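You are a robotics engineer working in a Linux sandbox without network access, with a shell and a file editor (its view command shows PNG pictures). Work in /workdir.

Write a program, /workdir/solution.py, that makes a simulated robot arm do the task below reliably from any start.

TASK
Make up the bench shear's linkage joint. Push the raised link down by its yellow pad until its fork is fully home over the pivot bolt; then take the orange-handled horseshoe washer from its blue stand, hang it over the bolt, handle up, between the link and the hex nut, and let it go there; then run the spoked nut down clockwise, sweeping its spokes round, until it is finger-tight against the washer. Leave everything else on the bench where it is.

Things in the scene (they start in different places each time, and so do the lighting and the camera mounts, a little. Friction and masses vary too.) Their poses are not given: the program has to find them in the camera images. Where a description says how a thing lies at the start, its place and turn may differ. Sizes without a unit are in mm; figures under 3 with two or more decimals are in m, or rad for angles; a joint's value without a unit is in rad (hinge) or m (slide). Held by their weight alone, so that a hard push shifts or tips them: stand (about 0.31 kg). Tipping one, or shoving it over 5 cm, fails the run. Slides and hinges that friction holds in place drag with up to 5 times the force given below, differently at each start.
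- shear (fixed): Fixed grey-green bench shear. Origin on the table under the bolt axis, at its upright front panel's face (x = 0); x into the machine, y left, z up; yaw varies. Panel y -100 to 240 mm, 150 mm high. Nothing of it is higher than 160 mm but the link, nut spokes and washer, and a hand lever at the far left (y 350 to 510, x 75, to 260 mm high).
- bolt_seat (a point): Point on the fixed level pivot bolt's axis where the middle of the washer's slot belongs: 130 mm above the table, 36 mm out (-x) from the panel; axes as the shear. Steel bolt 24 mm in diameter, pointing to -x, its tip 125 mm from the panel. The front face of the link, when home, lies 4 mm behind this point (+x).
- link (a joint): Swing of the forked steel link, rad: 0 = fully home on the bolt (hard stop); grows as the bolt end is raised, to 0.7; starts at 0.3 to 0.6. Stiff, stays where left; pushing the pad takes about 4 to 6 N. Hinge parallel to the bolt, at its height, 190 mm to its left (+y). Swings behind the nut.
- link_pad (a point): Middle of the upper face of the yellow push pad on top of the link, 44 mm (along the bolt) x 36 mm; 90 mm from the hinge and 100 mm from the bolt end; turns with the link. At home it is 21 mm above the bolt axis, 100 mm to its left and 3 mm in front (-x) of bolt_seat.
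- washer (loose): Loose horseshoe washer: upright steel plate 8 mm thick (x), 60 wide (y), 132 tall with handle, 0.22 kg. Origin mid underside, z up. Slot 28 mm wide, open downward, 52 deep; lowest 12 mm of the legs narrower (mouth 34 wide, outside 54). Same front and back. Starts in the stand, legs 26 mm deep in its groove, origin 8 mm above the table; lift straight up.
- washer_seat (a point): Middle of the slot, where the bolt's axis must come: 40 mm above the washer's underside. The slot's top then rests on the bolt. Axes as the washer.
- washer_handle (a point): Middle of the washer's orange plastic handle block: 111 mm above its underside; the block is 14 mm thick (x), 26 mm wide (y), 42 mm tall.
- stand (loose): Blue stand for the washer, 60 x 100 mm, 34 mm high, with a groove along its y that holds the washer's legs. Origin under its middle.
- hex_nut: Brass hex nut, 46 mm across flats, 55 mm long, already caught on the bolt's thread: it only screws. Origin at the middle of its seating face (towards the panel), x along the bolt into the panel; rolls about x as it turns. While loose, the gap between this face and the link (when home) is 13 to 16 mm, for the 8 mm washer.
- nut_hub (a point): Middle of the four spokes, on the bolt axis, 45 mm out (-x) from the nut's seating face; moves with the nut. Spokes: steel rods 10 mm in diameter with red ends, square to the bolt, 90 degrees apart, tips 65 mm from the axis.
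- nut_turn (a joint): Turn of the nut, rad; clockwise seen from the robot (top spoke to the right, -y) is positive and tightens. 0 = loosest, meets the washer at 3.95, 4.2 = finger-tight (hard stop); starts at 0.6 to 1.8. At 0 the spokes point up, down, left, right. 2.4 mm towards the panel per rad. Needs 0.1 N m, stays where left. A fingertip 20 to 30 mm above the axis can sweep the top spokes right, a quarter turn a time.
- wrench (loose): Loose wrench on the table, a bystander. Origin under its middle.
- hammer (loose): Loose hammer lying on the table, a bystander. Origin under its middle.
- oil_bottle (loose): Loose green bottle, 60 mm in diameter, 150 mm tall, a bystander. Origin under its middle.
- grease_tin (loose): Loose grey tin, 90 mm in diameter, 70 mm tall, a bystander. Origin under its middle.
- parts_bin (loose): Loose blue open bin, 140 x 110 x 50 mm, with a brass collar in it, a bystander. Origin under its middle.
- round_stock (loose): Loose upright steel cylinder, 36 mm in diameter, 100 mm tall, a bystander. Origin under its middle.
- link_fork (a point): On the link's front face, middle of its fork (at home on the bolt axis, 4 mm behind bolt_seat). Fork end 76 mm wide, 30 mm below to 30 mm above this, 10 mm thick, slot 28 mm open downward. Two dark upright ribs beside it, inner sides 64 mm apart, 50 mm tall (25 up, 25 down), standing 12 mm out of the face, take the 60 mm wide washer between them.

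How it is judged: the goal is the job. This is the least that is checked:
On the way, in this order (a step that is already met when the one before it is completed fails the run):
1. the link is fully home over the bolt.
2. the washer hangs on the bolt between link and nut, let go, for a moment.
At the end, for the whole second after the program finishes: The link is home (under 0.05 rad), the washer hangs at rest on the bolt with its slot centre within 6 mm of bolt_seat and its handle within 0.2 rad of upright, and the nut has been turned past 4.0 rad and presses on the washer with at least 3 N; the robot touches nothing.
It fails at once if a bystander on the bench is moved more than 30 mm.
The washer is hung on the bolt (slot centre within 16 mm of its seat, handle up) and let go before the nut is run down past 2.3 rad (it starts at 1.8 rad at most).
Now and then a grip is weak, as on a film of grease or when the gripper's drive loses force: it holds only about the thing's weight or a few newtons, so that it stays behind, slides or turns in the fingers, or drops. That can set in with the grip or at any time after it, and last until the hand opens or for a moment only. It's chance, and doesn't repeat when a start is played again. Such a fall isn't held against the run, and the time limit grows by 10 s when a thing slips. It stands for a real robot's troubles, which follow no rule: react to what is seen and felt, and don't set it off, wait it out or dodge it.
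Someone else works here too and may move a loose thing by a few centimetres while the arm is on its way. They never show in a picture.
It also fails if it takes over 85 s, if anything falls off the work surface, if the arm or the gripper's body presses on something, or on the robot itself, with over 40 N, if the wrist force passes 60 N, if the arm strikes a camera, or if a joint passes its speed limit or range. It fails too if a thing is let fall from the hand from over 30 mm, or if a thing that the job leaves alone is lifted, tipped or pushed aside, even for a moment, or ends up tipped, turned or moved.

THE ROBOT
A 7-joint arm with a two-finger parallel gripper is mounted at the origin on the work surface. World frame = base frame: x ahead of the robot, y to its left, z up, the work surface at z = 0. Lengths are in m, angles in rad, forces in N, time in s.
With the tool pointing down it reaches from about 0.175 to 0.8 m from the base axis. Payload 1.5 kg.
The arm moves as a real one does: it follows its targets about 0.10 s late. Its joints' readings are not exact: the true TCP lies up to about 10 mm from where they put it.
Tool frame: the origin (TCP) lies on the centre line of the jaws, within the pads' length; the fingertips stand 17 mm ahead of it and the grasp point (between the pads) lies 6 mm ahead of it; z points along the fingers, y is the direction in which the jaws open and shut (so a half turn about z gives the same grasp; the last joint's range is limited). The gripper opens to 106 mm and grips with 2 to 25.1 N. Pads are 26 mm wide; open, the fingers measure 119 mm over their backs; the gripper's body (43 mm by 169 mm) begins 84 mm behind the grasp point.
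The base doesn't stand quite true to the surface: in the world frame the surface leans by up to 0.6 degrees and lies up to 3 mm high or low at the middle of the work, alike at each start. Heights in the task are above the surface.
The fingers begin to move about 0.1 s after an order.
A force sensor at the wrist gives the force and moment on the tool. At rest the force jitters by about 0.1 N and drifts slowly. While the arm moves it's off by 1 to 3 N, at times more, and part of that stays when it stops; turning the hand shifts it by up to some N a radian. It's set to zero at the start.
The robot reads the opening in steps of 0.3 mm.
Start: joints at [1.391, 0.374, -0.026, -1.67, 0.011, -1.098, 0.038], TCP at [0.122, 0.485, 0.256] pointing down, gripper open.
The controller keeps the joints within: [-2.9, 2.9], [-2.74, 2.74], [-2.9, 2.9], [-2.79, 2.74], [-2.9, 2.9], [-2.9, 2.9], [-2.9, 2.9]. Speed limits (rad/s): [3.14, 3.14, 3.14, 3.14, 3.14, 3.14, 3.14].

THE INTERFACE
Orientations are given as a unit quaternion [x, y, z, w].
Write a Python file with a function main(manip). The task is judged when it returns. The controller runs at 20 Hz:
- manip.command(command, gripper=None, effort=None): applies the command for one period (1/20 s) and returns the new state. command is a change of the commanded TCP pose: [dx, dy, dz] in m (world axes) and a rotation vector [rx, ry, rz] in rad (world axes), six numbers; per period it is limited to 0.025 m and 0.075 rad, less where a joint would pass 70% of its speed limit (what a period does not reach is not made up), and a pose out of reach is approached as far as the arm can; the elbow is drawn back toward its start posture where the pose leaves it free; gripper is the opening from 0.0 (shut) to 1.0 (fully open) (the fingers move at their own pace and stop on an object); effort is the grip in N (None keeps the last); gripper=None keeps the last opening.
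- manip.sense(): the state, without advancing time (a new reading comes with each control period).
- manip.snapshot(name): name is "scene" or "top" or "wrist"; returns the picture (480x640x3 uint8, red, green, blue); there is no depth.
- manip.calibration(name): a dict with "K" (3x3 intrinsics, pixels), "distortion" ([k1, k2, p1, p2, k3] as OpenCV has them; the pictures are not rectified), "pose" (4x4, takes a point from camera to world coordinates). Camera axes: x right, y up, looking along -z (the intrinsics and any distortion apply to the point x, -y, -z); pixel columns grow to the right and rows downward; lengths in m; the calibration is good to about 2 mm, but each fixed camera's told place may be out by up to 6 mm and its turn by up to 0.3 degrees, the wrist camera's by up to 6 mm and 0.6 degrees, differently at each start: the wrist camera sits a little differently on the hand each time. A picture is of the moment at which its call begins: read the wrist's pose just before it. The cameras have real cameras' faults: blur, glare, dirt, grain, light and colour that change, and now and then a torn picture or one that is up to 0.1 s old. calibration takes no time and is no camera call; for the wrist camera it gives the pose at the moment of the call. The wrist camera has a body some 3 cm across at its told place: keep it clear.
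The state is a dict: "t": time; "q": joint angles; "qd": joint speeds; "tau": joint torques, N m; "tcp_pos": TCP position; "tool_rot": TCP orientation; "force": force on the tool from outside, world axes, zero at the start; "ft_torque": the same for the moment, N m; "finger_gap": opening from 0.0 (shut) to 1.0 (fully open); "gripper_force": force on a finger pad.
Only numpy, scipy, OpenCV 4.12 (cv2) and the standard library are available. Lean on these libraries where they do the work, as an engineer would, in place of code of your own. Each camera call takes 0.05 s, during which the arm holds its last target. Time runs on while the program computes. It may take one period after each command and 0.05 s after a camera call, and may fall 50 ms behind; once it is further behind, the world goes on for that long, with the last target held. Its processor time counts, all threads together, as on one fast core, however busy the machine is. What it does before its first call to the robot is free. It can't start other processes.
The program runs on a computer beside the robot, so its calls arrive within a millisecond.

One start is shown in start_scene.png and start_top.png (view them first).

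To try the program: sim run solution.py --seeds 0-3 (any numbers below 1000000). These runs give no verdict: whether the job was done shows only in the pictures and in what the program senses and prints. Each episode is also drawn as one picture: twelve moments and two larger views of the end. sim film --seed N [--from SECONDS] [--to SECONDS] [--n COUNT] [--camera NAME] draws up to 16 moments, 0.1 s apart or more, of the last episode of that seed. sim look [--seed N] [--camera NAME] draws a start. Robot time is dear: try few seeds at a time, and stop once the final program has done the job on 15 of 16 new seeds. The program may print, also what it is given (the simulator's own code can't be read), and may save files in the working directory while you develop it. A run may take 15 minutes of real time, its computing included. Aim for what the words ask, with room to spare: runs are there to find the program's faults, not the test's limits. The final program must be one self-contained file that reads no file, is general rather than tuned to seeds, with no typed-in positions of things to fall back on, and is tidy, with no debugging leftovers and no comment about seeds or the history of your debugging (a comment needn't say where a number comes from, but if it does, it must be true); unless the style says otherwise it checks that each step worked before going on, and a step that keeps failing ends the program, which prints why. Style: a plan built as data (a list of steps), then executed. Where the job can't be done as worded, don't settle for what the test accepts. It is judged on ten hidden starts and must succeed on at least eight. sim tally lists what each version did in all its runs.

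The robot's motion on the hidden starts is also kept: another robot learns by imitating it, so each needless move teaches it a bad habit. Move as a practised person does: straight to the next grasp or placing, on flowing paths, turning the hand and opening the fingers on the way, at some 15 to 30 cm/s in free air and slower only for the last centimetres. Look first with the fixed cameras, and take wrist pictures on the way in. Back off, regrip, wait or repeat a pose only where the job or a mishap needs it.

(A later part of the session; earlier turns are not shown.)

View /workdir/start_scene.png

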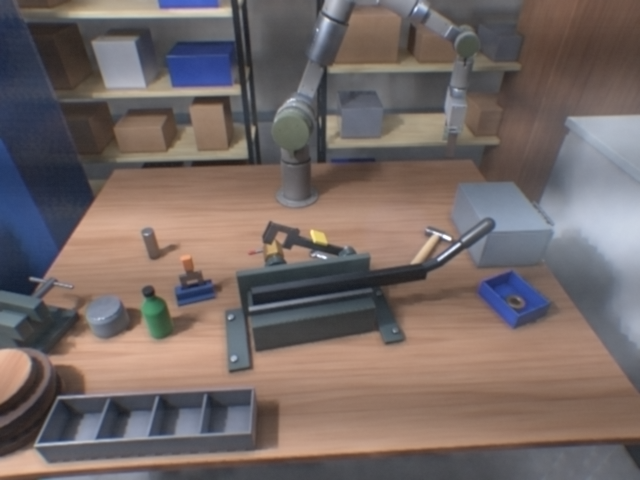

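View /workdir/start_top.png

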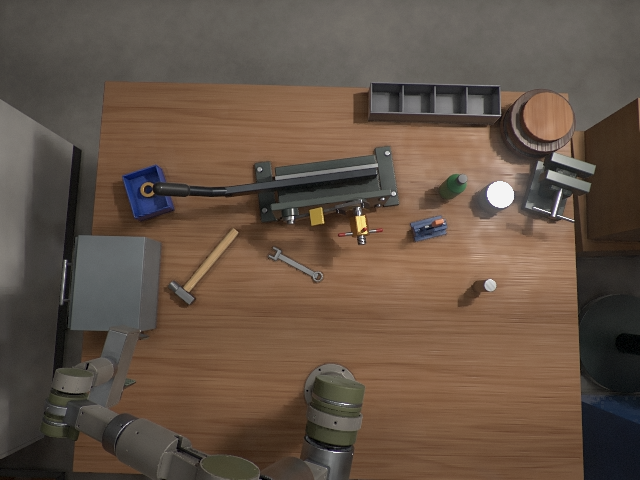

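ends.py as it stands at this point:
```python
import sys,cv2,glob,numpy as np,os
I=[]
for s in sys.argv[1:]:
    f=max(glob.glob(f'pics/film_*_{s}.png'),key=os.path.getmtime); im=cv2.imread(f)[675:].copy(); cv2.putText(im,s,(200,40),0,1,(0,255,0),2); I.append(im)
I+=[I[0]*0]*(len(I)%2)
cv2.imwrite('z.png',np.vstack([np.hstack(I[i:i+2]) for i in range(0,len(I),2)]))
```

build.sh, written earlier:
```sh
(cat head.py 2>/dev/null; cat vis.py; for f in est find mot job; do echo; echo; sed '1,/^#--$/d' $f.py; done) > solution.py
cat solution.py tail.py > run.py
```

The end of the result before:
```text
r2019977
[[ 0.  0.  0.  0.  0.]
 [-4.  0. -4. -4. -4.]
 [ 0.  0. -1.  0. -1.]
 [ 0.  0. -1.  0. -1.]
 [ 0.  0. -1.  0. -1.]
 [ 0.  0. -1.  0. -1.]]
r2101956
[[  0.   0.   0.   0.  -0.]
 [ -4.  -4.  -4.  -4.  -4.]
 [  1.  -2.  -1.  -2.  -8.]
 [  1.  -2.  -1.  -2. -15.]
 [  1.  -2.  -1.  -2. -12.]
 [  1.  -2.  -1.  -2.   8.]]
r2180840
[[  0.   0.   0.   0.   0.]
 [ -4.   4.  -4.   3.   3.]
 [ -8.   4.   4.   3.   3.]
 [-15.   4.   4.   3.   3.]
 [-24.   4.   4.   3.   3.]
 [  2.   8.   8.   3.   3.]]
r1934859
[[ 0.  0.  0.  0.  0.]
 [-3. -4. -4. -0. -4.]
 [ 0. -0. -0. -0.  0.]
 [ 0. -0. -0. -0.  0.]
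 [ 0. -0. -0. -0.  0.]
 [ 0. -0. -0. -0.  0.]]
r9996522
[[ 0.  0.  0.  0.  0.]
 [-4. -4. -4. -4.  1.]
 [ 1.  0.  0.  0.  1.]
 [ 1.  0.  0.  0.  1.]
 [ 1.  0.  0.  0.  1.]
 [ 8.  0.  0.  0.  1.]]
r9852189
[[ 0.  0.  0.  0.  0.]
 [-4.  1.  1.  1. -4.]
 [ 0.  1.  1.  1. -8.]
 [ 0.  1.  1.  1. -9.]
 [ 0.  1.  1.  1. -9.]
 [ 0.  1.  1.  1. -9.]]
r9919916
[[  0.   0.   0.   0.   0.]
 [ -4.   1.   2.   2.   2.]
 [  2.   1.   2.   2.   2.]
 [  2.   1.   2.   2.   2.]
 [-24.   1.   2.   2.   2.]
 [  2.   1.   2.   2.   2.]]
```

```bash
cd /workdir && sh build.sh && md5sum solution.py && sim run solution.py --seeds 200-203 | grep -v -e drawn -e ' s  [a-z ]*$'; python3 ends.py 200 201 202 203
```

View /workdir/z.png

```text
3a48c139a6332f08f4b5d6a89886a79c  solution.py
seed 200: ran (19.72 s, 0.12 s of it while the program computed)
  peaks (forces smoothed over 0.04 s; joint_speed as a share of its limit): {'wrist_N': 20.04, 'joint_speed': 0.37}
  printed:
    link pushed to 0.031 rad, pressing with 19 N
    nut swept to 2.64 rad, pressing with 3 N
    nut swept to 4.25 rad, pressing with 19 N
    seen: link 0.001 rad, nut 4.15 rad, washer 0.6 mm from its seat and leaning 0.06 rad
    done
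seed 201: ran (21.48 s, 0.13 s of it while the program computed)
  peaks (forces smoothed over 0.04 s; joint_speed as a share of its limit): {'wrist_N': 22.13, 'joint_speed': 0.32}
  printed:
    link pushed to 0.025 rad, pressing with 22 N
    nut swept to 2.64 rad, pressing with 3 N
    nut swept to 4.23 rad, pressing with 20 N
    seen: link 0.011 rad, nut 4.24 rad, washer 0.6 mm from its seat and leaning 0.06 rad
    done
seed 202: ran (21.02 s, 0.12 s of it while the program computed)
  peaks (forces smoothed over 0.04 s; joint_speed as a share of its limit): {'wrist_N': 18.94, 'joint_speed': 0.41}
  printed:
    link pushed to 0.007 rad, pressing with 18 N
    nut swept to 2.64 rad, pressing with 3 N
    nut swept to 4.25 rad, pressing with 17 N
    seen: link -0.007 rad, nut 4.17 rad, washer 0.6 mm from its seat and leaning 0.06 rad
    done
seed 203: ran (22.76 s, 0.11 s of it while the program computed)
  peaks (forces smoothed over 0.04 s; joint_speed as a share of its limit): {'wrist_N': 22.81, 'joint_speed': 0.3}
  printed:
    link pushed to -0.006 rad, pressing with 22 N
    nut swept to 2.64 rad, pressing with 3 N
    nut swept to 4.22 rad, pressing with 19 N
    seen: link 0.008 rad, nut 4.21 rad, washer 0.5 mm from its seat and leaning 0.05 rad
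    done
4 run
```

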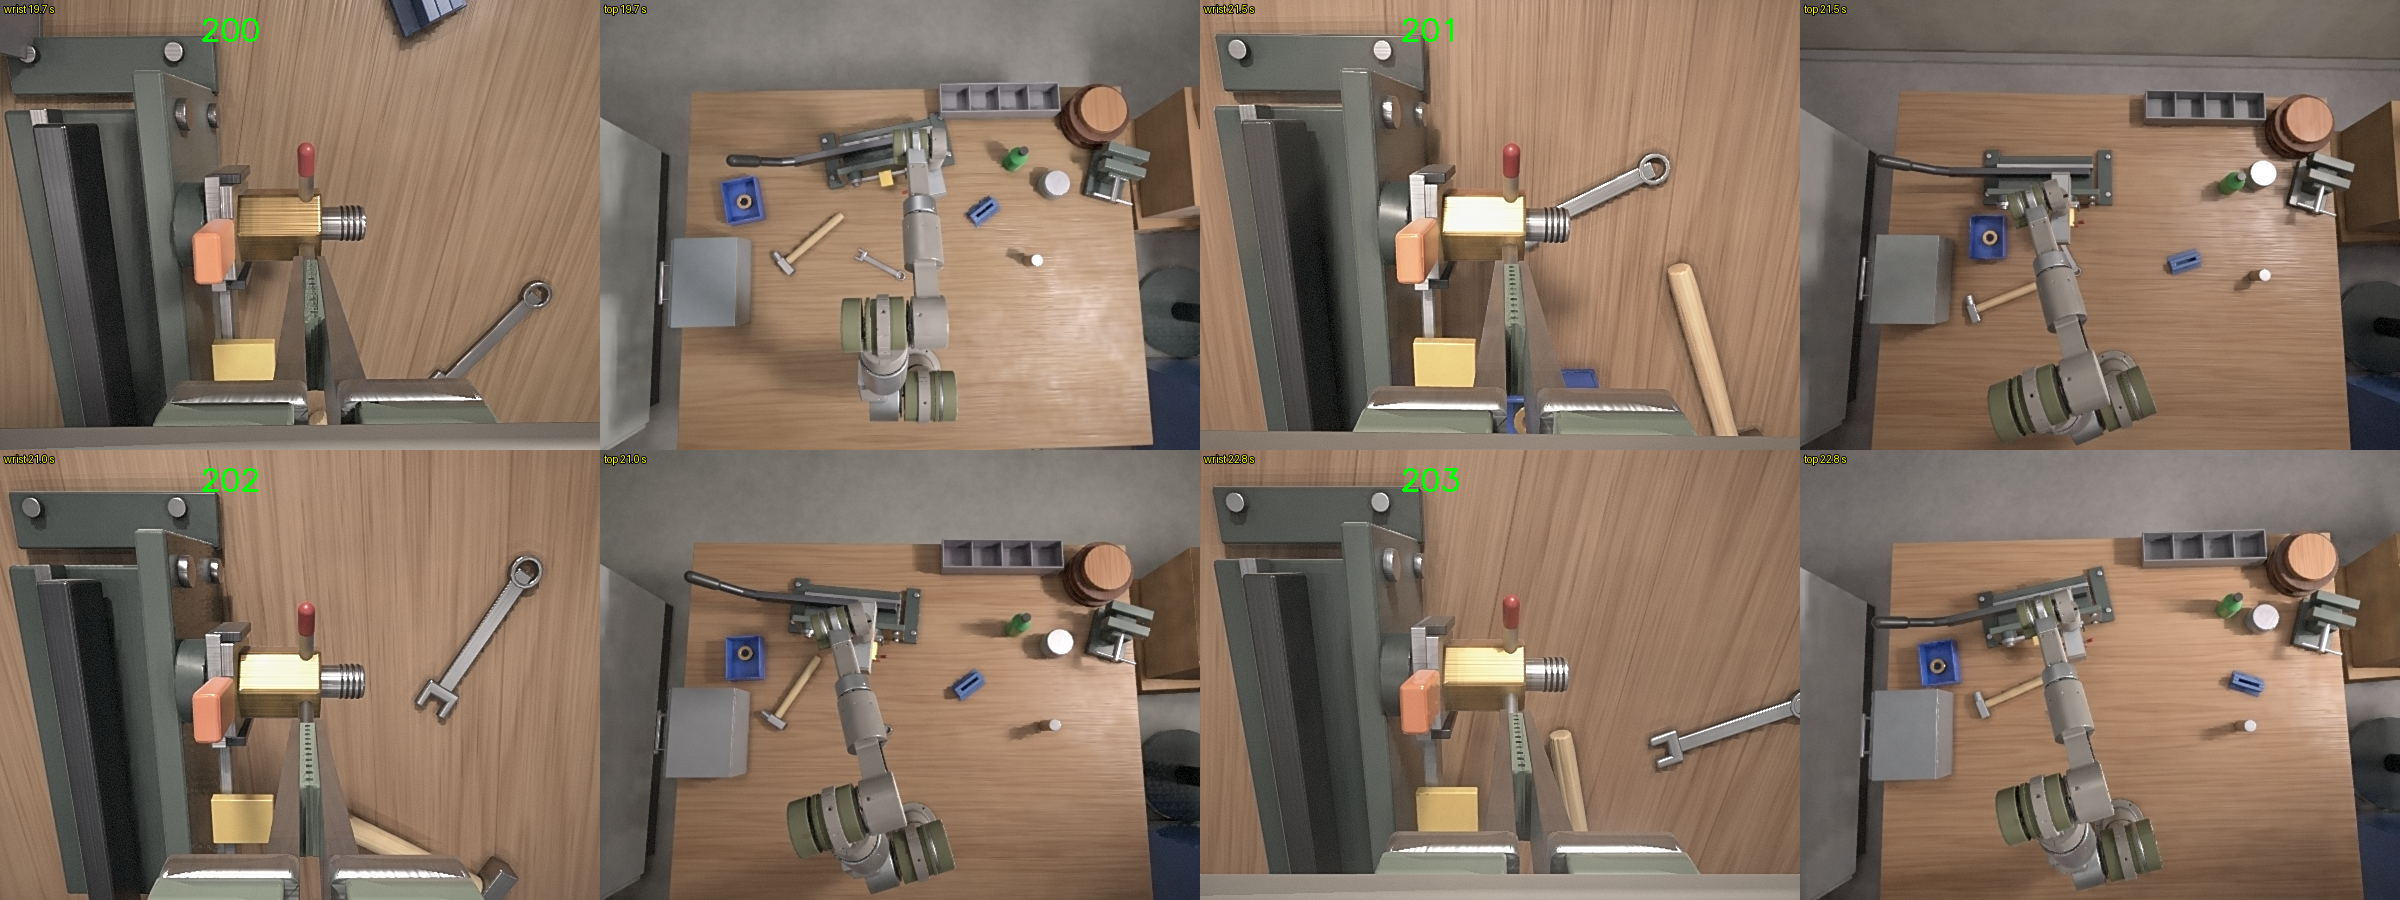

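```bash
cd /workdir && sim run solution.py --seeds 204-209 | grep -v -e drawn -e ' s  [a-z ]*$'; python3 ends.py 204 205 206 207 208 209
```

View /workdir/z.png

```text
seed 204: ran (21.6 s, 0.1 s of it while the program computed)
  peaks (forces smoothed over 0.04 s; joint_speed as a share of its limit): {'wrist_N': 21.11, 'joint_speed': 0.41}
  printed:
    link pushed to 0.022 rad, pressing with 19 N
    nut swept to 2.65 rad, pressing with 3 N
    nut swept to 4.22 rad, pressing with 20 N
    seen: link 0.007 rad, nut 4.14 rad, washer 0.5 mm from its seat and leaning 0.06 rad
    done
seed 205: ran (20.86 s, 0.11 s of it while the program computed)
  peaks (forces smoothed over 0.04 s; joint_speed as a share of its limit): {'wrist_N': 19.99, 'joint_speed': 0.24}
  printed:
    link pushed to -0.055 rad, pressing with 20 N
    nut swept to 2.65 rad, pressing with 2 N
    nut swept to 4.28 rad, pressing with 17 N
    seen: link -0.009 rad, nut 4.27 rad, washer 0.8 mm from its seat and leaning 0.07 rad
    done
seed 206: ran (20.86 s, 0.11 s of it while the program computed)
  peaks (forces smoothed over 0.04 s; joint_speed as a share of its limit): {'wrist_N': 19.34, 'joint_speed': 0.5}
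  printed:
    link pushed to 0.009 rad, pressing with 19 N
    nut swept to 2.65 rad, pressing with 3 N
    nut swept to 4.23 rad, pressing with 18 N
    seen: link 0.004 rad, nut 4.23 rad, washer 0.7 mm from its seat and leaning 0.05 rad
    done
seed 207: ran (22.32 s, 0.12 s of it while the program computed)
  peaks (forces smoothed over 0.04 s; joint_speed as a share of its limit): {'wrist_N': 24.73, 'joint_speed': 0.29}
  printed:
    link pushed to -0.026 rad, pressing with 23 N
    the washer has slid 5 mm in the jaws
    nut swept to 2.65 rad, pressing with 4 N
    nut swept to 4.30 rad, pressing with 23 N
    seen: link -0.017 rad, nut 4.15 rad, washer 1.1 mm from its seat and leaning 0.06 rad
    done
seed 208: ran (19.61 s, 0.11 s of it while the program computed)
  peaks (forces smoothed over 0.04 s; joint_speed as a share of its limit): {'wrist_N': 22.24, 'joint_speed': 0.27}
  printed:
    link pushed to 0.013 rad, pressing with 22 N
    nut swept to 2.64 rad, pressing with 3 N
    nut swept to 4.23 rad, pressing with 20 N
    seen: link 0.006 rad, nut 4.24 rad, washer 0.7 mm from its seat and leaning 0.06 rad
    done
seed 209: ran (20.8 s, 0.1 s of it while the program computed)
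  peaks (forces smoothed over 0.04 s; joint_speed as a share of its limit): {'wrist_N': 22.97, 'joint_speed': 0.29}
  printed:
    link pushed to -0.001 rad, pressing with 23 N
    nut swept to 2.63 rad, pressing with 2 N
    nut swept to 4.25 rad, pressing with 22 N
    seen: link -0.006 rad, nut 4.14 rad, washer 1.0 mm from its seat and leaning 0.06 rad
    done
6 run
```

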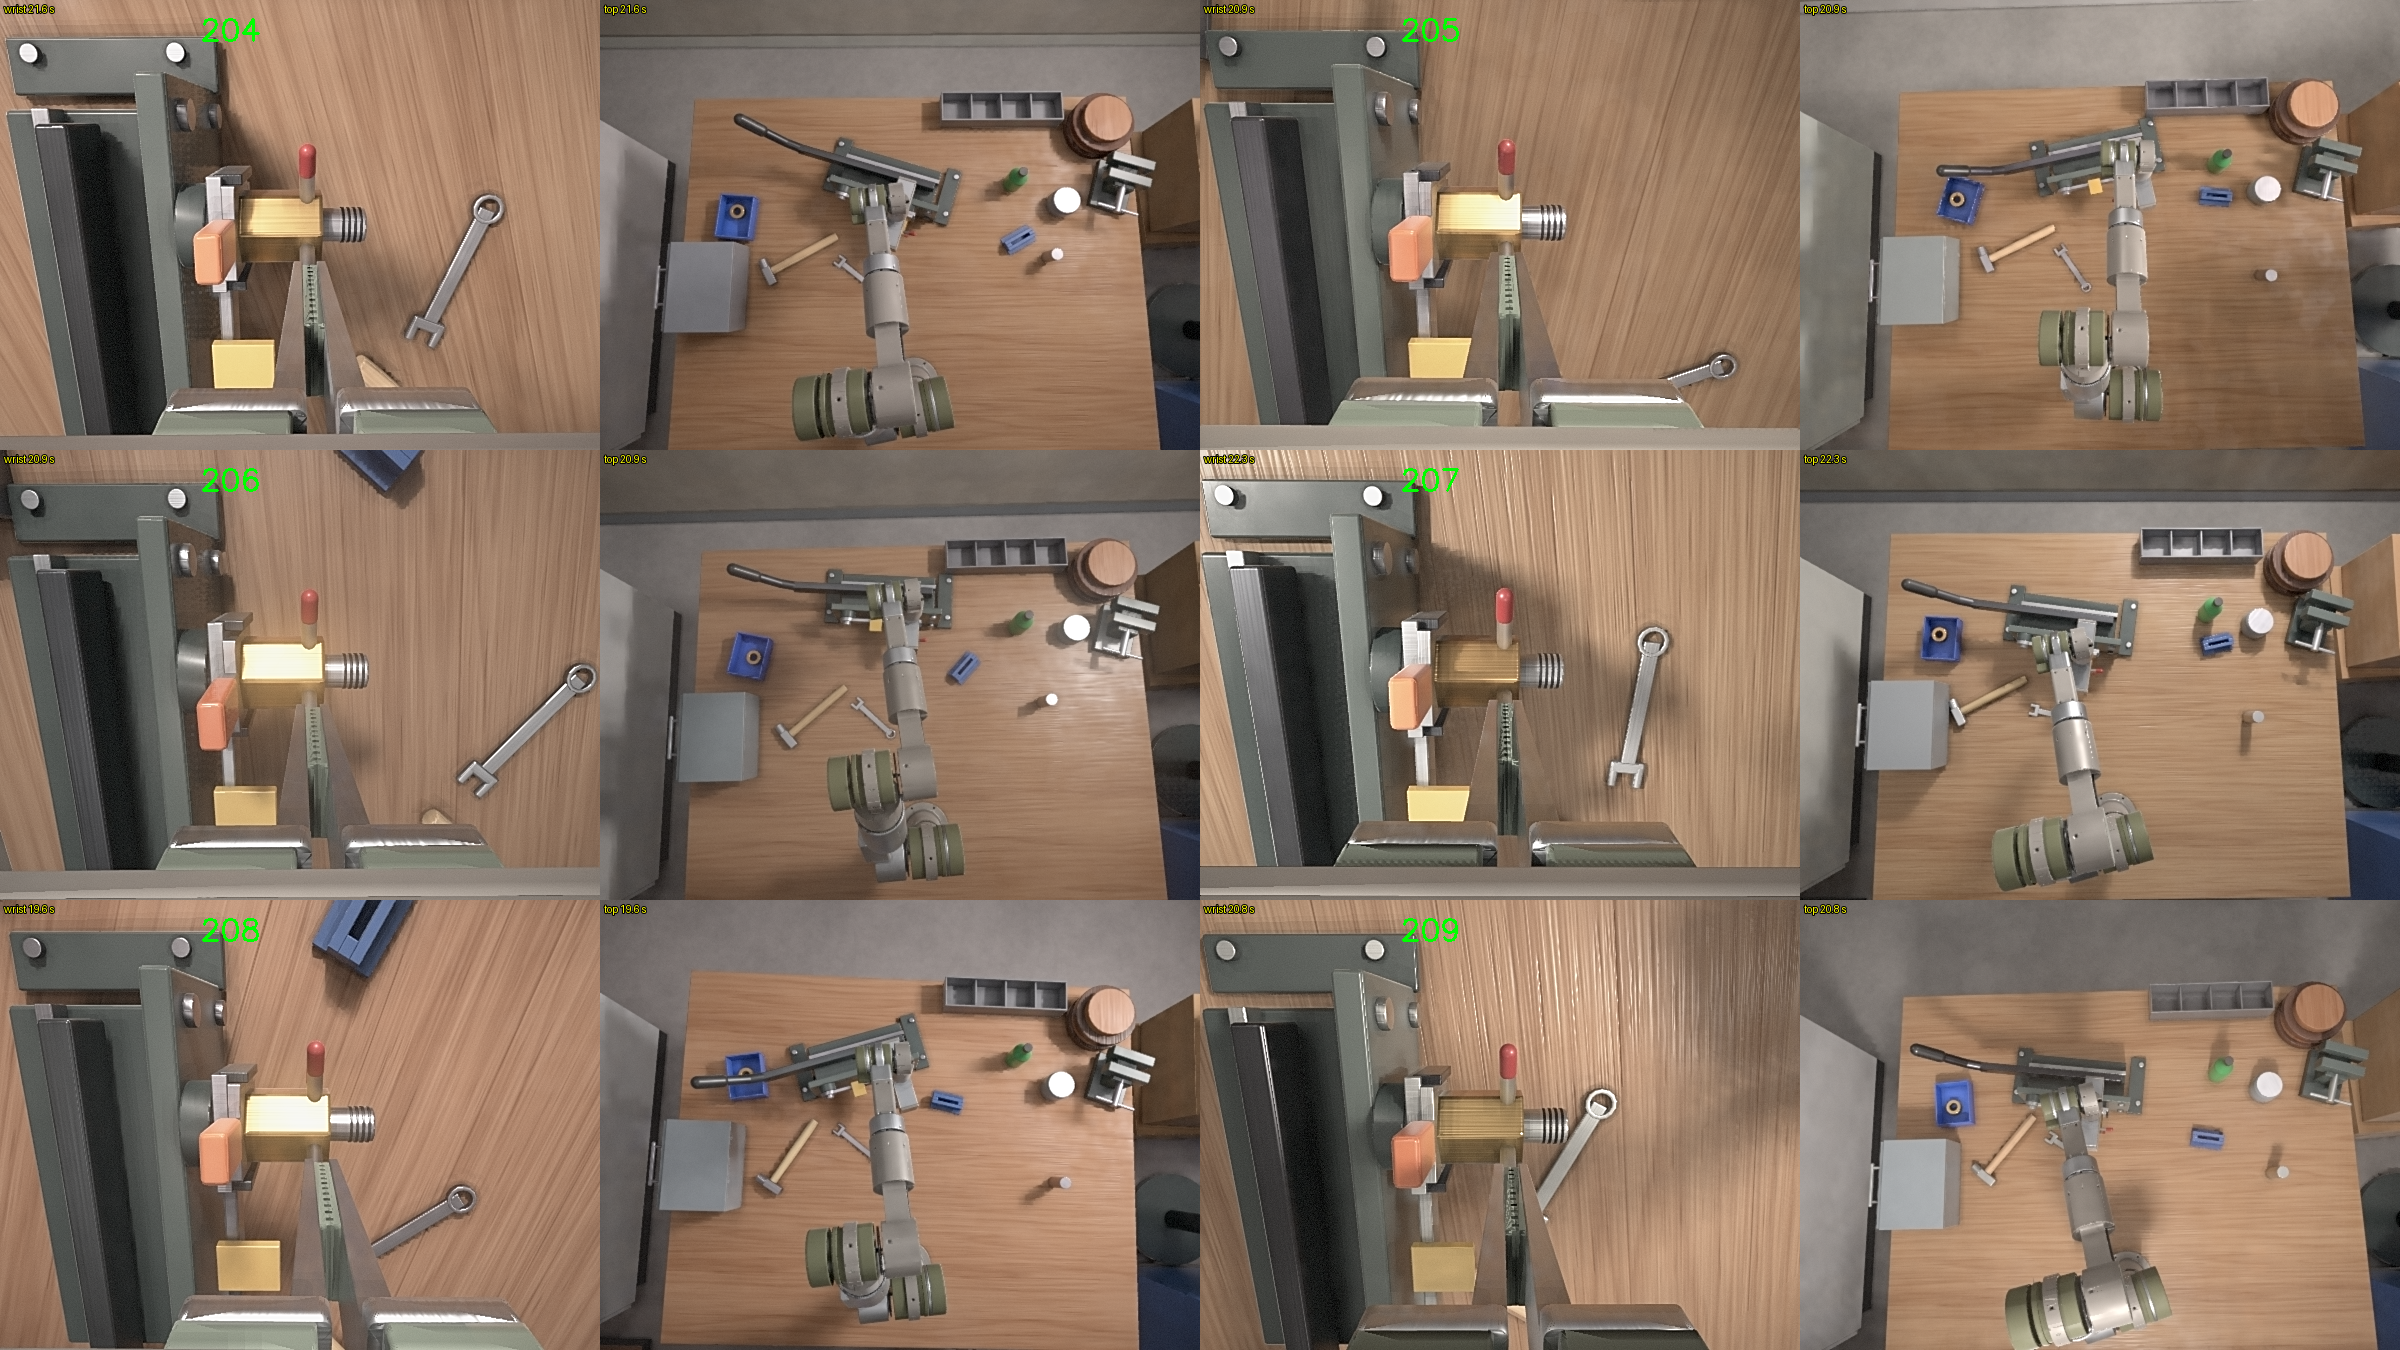

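```bash
cd /workdir && sim run solution.py --seeds 210-215 | grep -v -e drawn -e ' s  [a-z ]*$'; python3 ends.py 210 211 212 213 214 215; sim tally | tail -8
```

View /workdir/z.png

```text
seed 210: ran (20.82 s, 0.12 s of it while the program computed)
  peaks (forces smoothed over 0.04 s; joint_speed as a share of its limit): {'wrist_N': 20.58, 'joint_speed': 0.38}
  printed:
    link pushed to 0.000 rad, pressing with 21 N
    nut swept to 2.65 rad, pressing with 3 N
    nut swept to 4.25 rad, pressing with 19 N
    seen: link -0.004 rad, nut 4.15 rad, washer 0.8 mm from its seat and leaning 0.06 rad
    done
seed 211: ran (22.31 s, 0.06 s of it while the program computed)
  peaks (forces smoothed over 0.04 s; joint_speed as a share of its limit): {'wrist_N': 21.32, 'joint_speed': 0.32}
  printed:
    link pushed to -0.001 rad, pressing with 20 N
    nut swept to 2.64 rad, pressing with 3 N
    nut swept to 4.24 rad, pressing with 20 N
    seen: link -0.001 rad, nut 4.25 rad, washer 0.7 mm from its seat and leaning 0.05 rad
    done
seed 212: ran (20.79 s, 0.14 s of it while the program computed)
  peaks (forces smoothed over 0.04 s; joint_speed as a share of its limit): {'wrist_N': 21.24, 'joint_speed': 0.27}
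  printed:
    link pushed to 0.010 rad, pressing with 21 N
    nut swept to 2.63 rad, pressing with 3 N
    nut swept to 4.26 rad, pressing with 19 N
    seen: link 0.000 rad, nut 4.24 rad, washer 0.7 mm from its seat and leaning 0.06 rad
    done
seed 213: ran (21.59 s, 0.14 s of it while the program computed)
  peaks (forces smoothed over 0.04 s; joint_speed as a share of its limit): {'wrist_N': 20.64, 'joint_speed': 0.3}
  printed:
    link pushed to -0.011 rad, pressing with 18 N
    nut swept to 2.65 rad, pressing with 2 N
    nut swept to 4.23 rad, pressing with 20 N
    seen: link -0.004 rad, nut 4.21 rad, washer 0.6 mm from its seat and leaning 0.05 rad
    done
seed 214: ran (21.55 s)
  peaks (forces smoothed over 0.04 s; joint_speed as a share of its limit): {'wrist_N': 21.51, 'joint_speed': 0.35}
  printed:
    link pushed to 0.012 rad, pressing with 20 N
    nut swept to 2.65 rad, pressing with 3 N
    nut swept to 4.24 rad, pressing with 19 N
    the last pictures do not confirm what was felt
    done
seed 215: ran (20.35 s, 0.1 s of it while the program computed)
  peaks (forces smoothed over 0.04 s; joint_speed as a share of its limit): {'wrist_N': 19.12, 'joint_speed': 0.31}
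  printed:
    link pushed to 0.015 rad, pressing with 19 N
    nut swept to 2.64 rad, pressing with 3 N
    nut swept to 4.22 rad, pressing with 18 N
    seen: link 0.009 rad, nut 4.23 rad, washer 0.5 mm from its seat and leaning 0.06 rad
    done
6 run
version 15, run_0.py: 1 runs, on seeds 0; peak wrist force 21 N, highest fall 0 mm, largest shift of a thing to be left alone 1 mm
version 16, run_11.py: 1 runs, on seeds 11; peak wrist force 22 N, highest fall 168 mm, largest shift of a thing to be left alone 1 mm
version 17, run_23.py: 1 runs, on seeds 23; peak wrist force 21 N, highest fall 70 mm, largest shift of a thing to be left alone 0 mm
version 18, run_34.py: 3 runs, on seeds 0,34,88; peak wrist force 23 N, highest fall 0 mm, largest shift of a thing to be left alone 1 mm
version 19, solution.py: 8 runs, on seeds 100-107; peak wrist force 24 N, highest fall 0 mm, largest shift of a thing to be left alone 1 mm
version 20, run_105.py: 1 runs, on seeds 105; peak wrist force 0 N, highest fall 0 mm, largest shift of a thing to be left alone 0 mm
version 21, run_360.py: 4 runs, on seeds 105,358,360,397; peak wrist force 22 N, highest fall 0 mm, largest shift of a thing to be left alone 1 mm
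version 22, solution.py as it stands: 16 runs, on seeds 200-215; peak wrist force 25 N, highest fall 0 mm, largest shift of a thing to be left alone 1 mm
```

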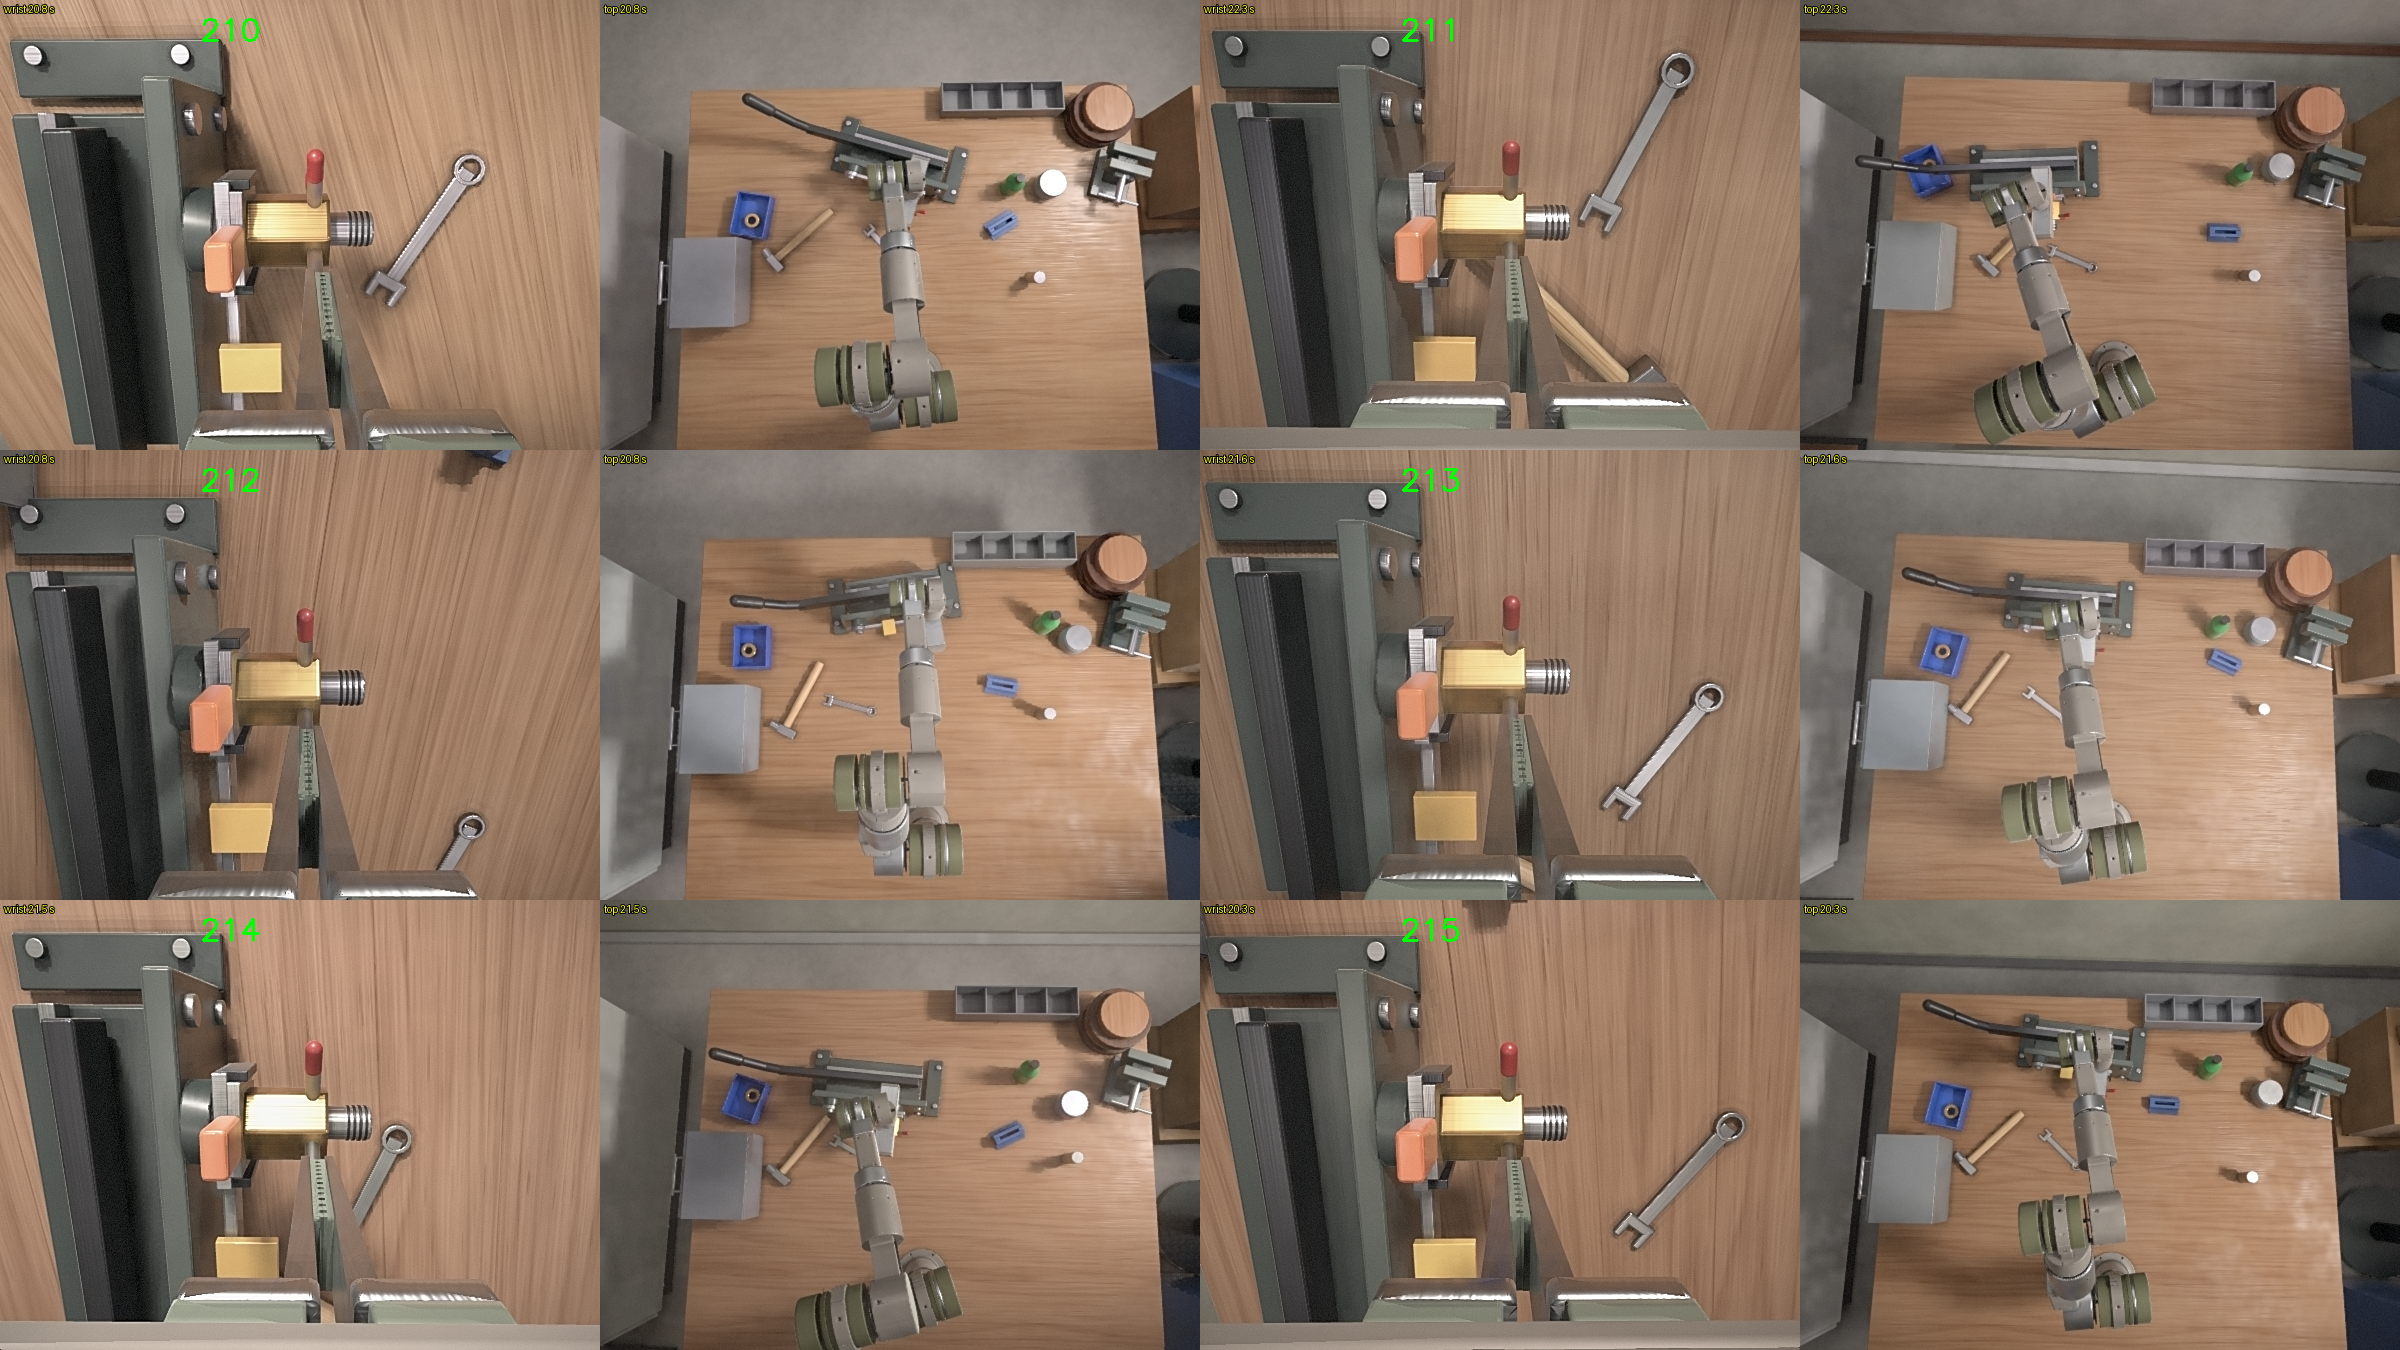

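```bash
cd /workdir && md5sum solution.py; wc -l solution.py; grep -n -i -E "seed|pickle|open\(['\"]|debug|^import|^from|#--" solution.py; awk 'length>120' solution.py | wc -l; python3 - <<'E'
import ast,builtins,solution as S
t=ast.parse(open('solution.py').read())
names={n.id for n in ast.walk(t) if isinstance(n,ast.Name) and isinstance(n.ctx,ast.Load)}
bound={n.id for n in ast.walk(t) if isinstance(n,ast.Name) and isinstance(n.ctx,ast.Store)}|{a.arg for a in ast.walk(t) if isinstance(a,ast.arg)}|{n.name for n in ast.walk(t) if isinstance(n,(ast.FunctionDef,ast.ExceptHandler))}
print('undefined',names-bound-set(dir(S))-set(dir(builtins)))
attrs={n.attr for n in ast.walk(t) if isinstance(n,ast.Attribute)}
stored={n.attr for n in ast.walk(t) if isinstance(n,ast.Attribute) and isinstance(n.ctx,ast.Store)}
for v,c in (('eyes',S.Eyes),('arm',S.Arm),('world',S.World)):
    print(v,{n.attr for n in ast.walk(t) if isinstance(n,ast.Attribute) and isinstance(n.value,ast.Name) and n.value.id==v}-set(dir(c))-stored)
print('unused',[n.name for n in ast.walk(t) if isinstance(n,ast.FunctionDef) and n.name not in names|attrs and n.name[0]!='_'])
E
```

```text
3a48c139a6332f08f4b5d6a89886a79c  solution.py
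1416 solution.py
7:import copy
8:import itertools
9:from collections import Counter, deque
10:from functools import cached_property, partial
11:from typing import Callable, NamedTuple
13:import cv2
14:import numpy as np
15:from scipy.spatial import ConvexHull
16:from scipy.spatial.transform import Rotation
0
undefined set()
eyes set()
arm set()
world set()
unused ['main']
```

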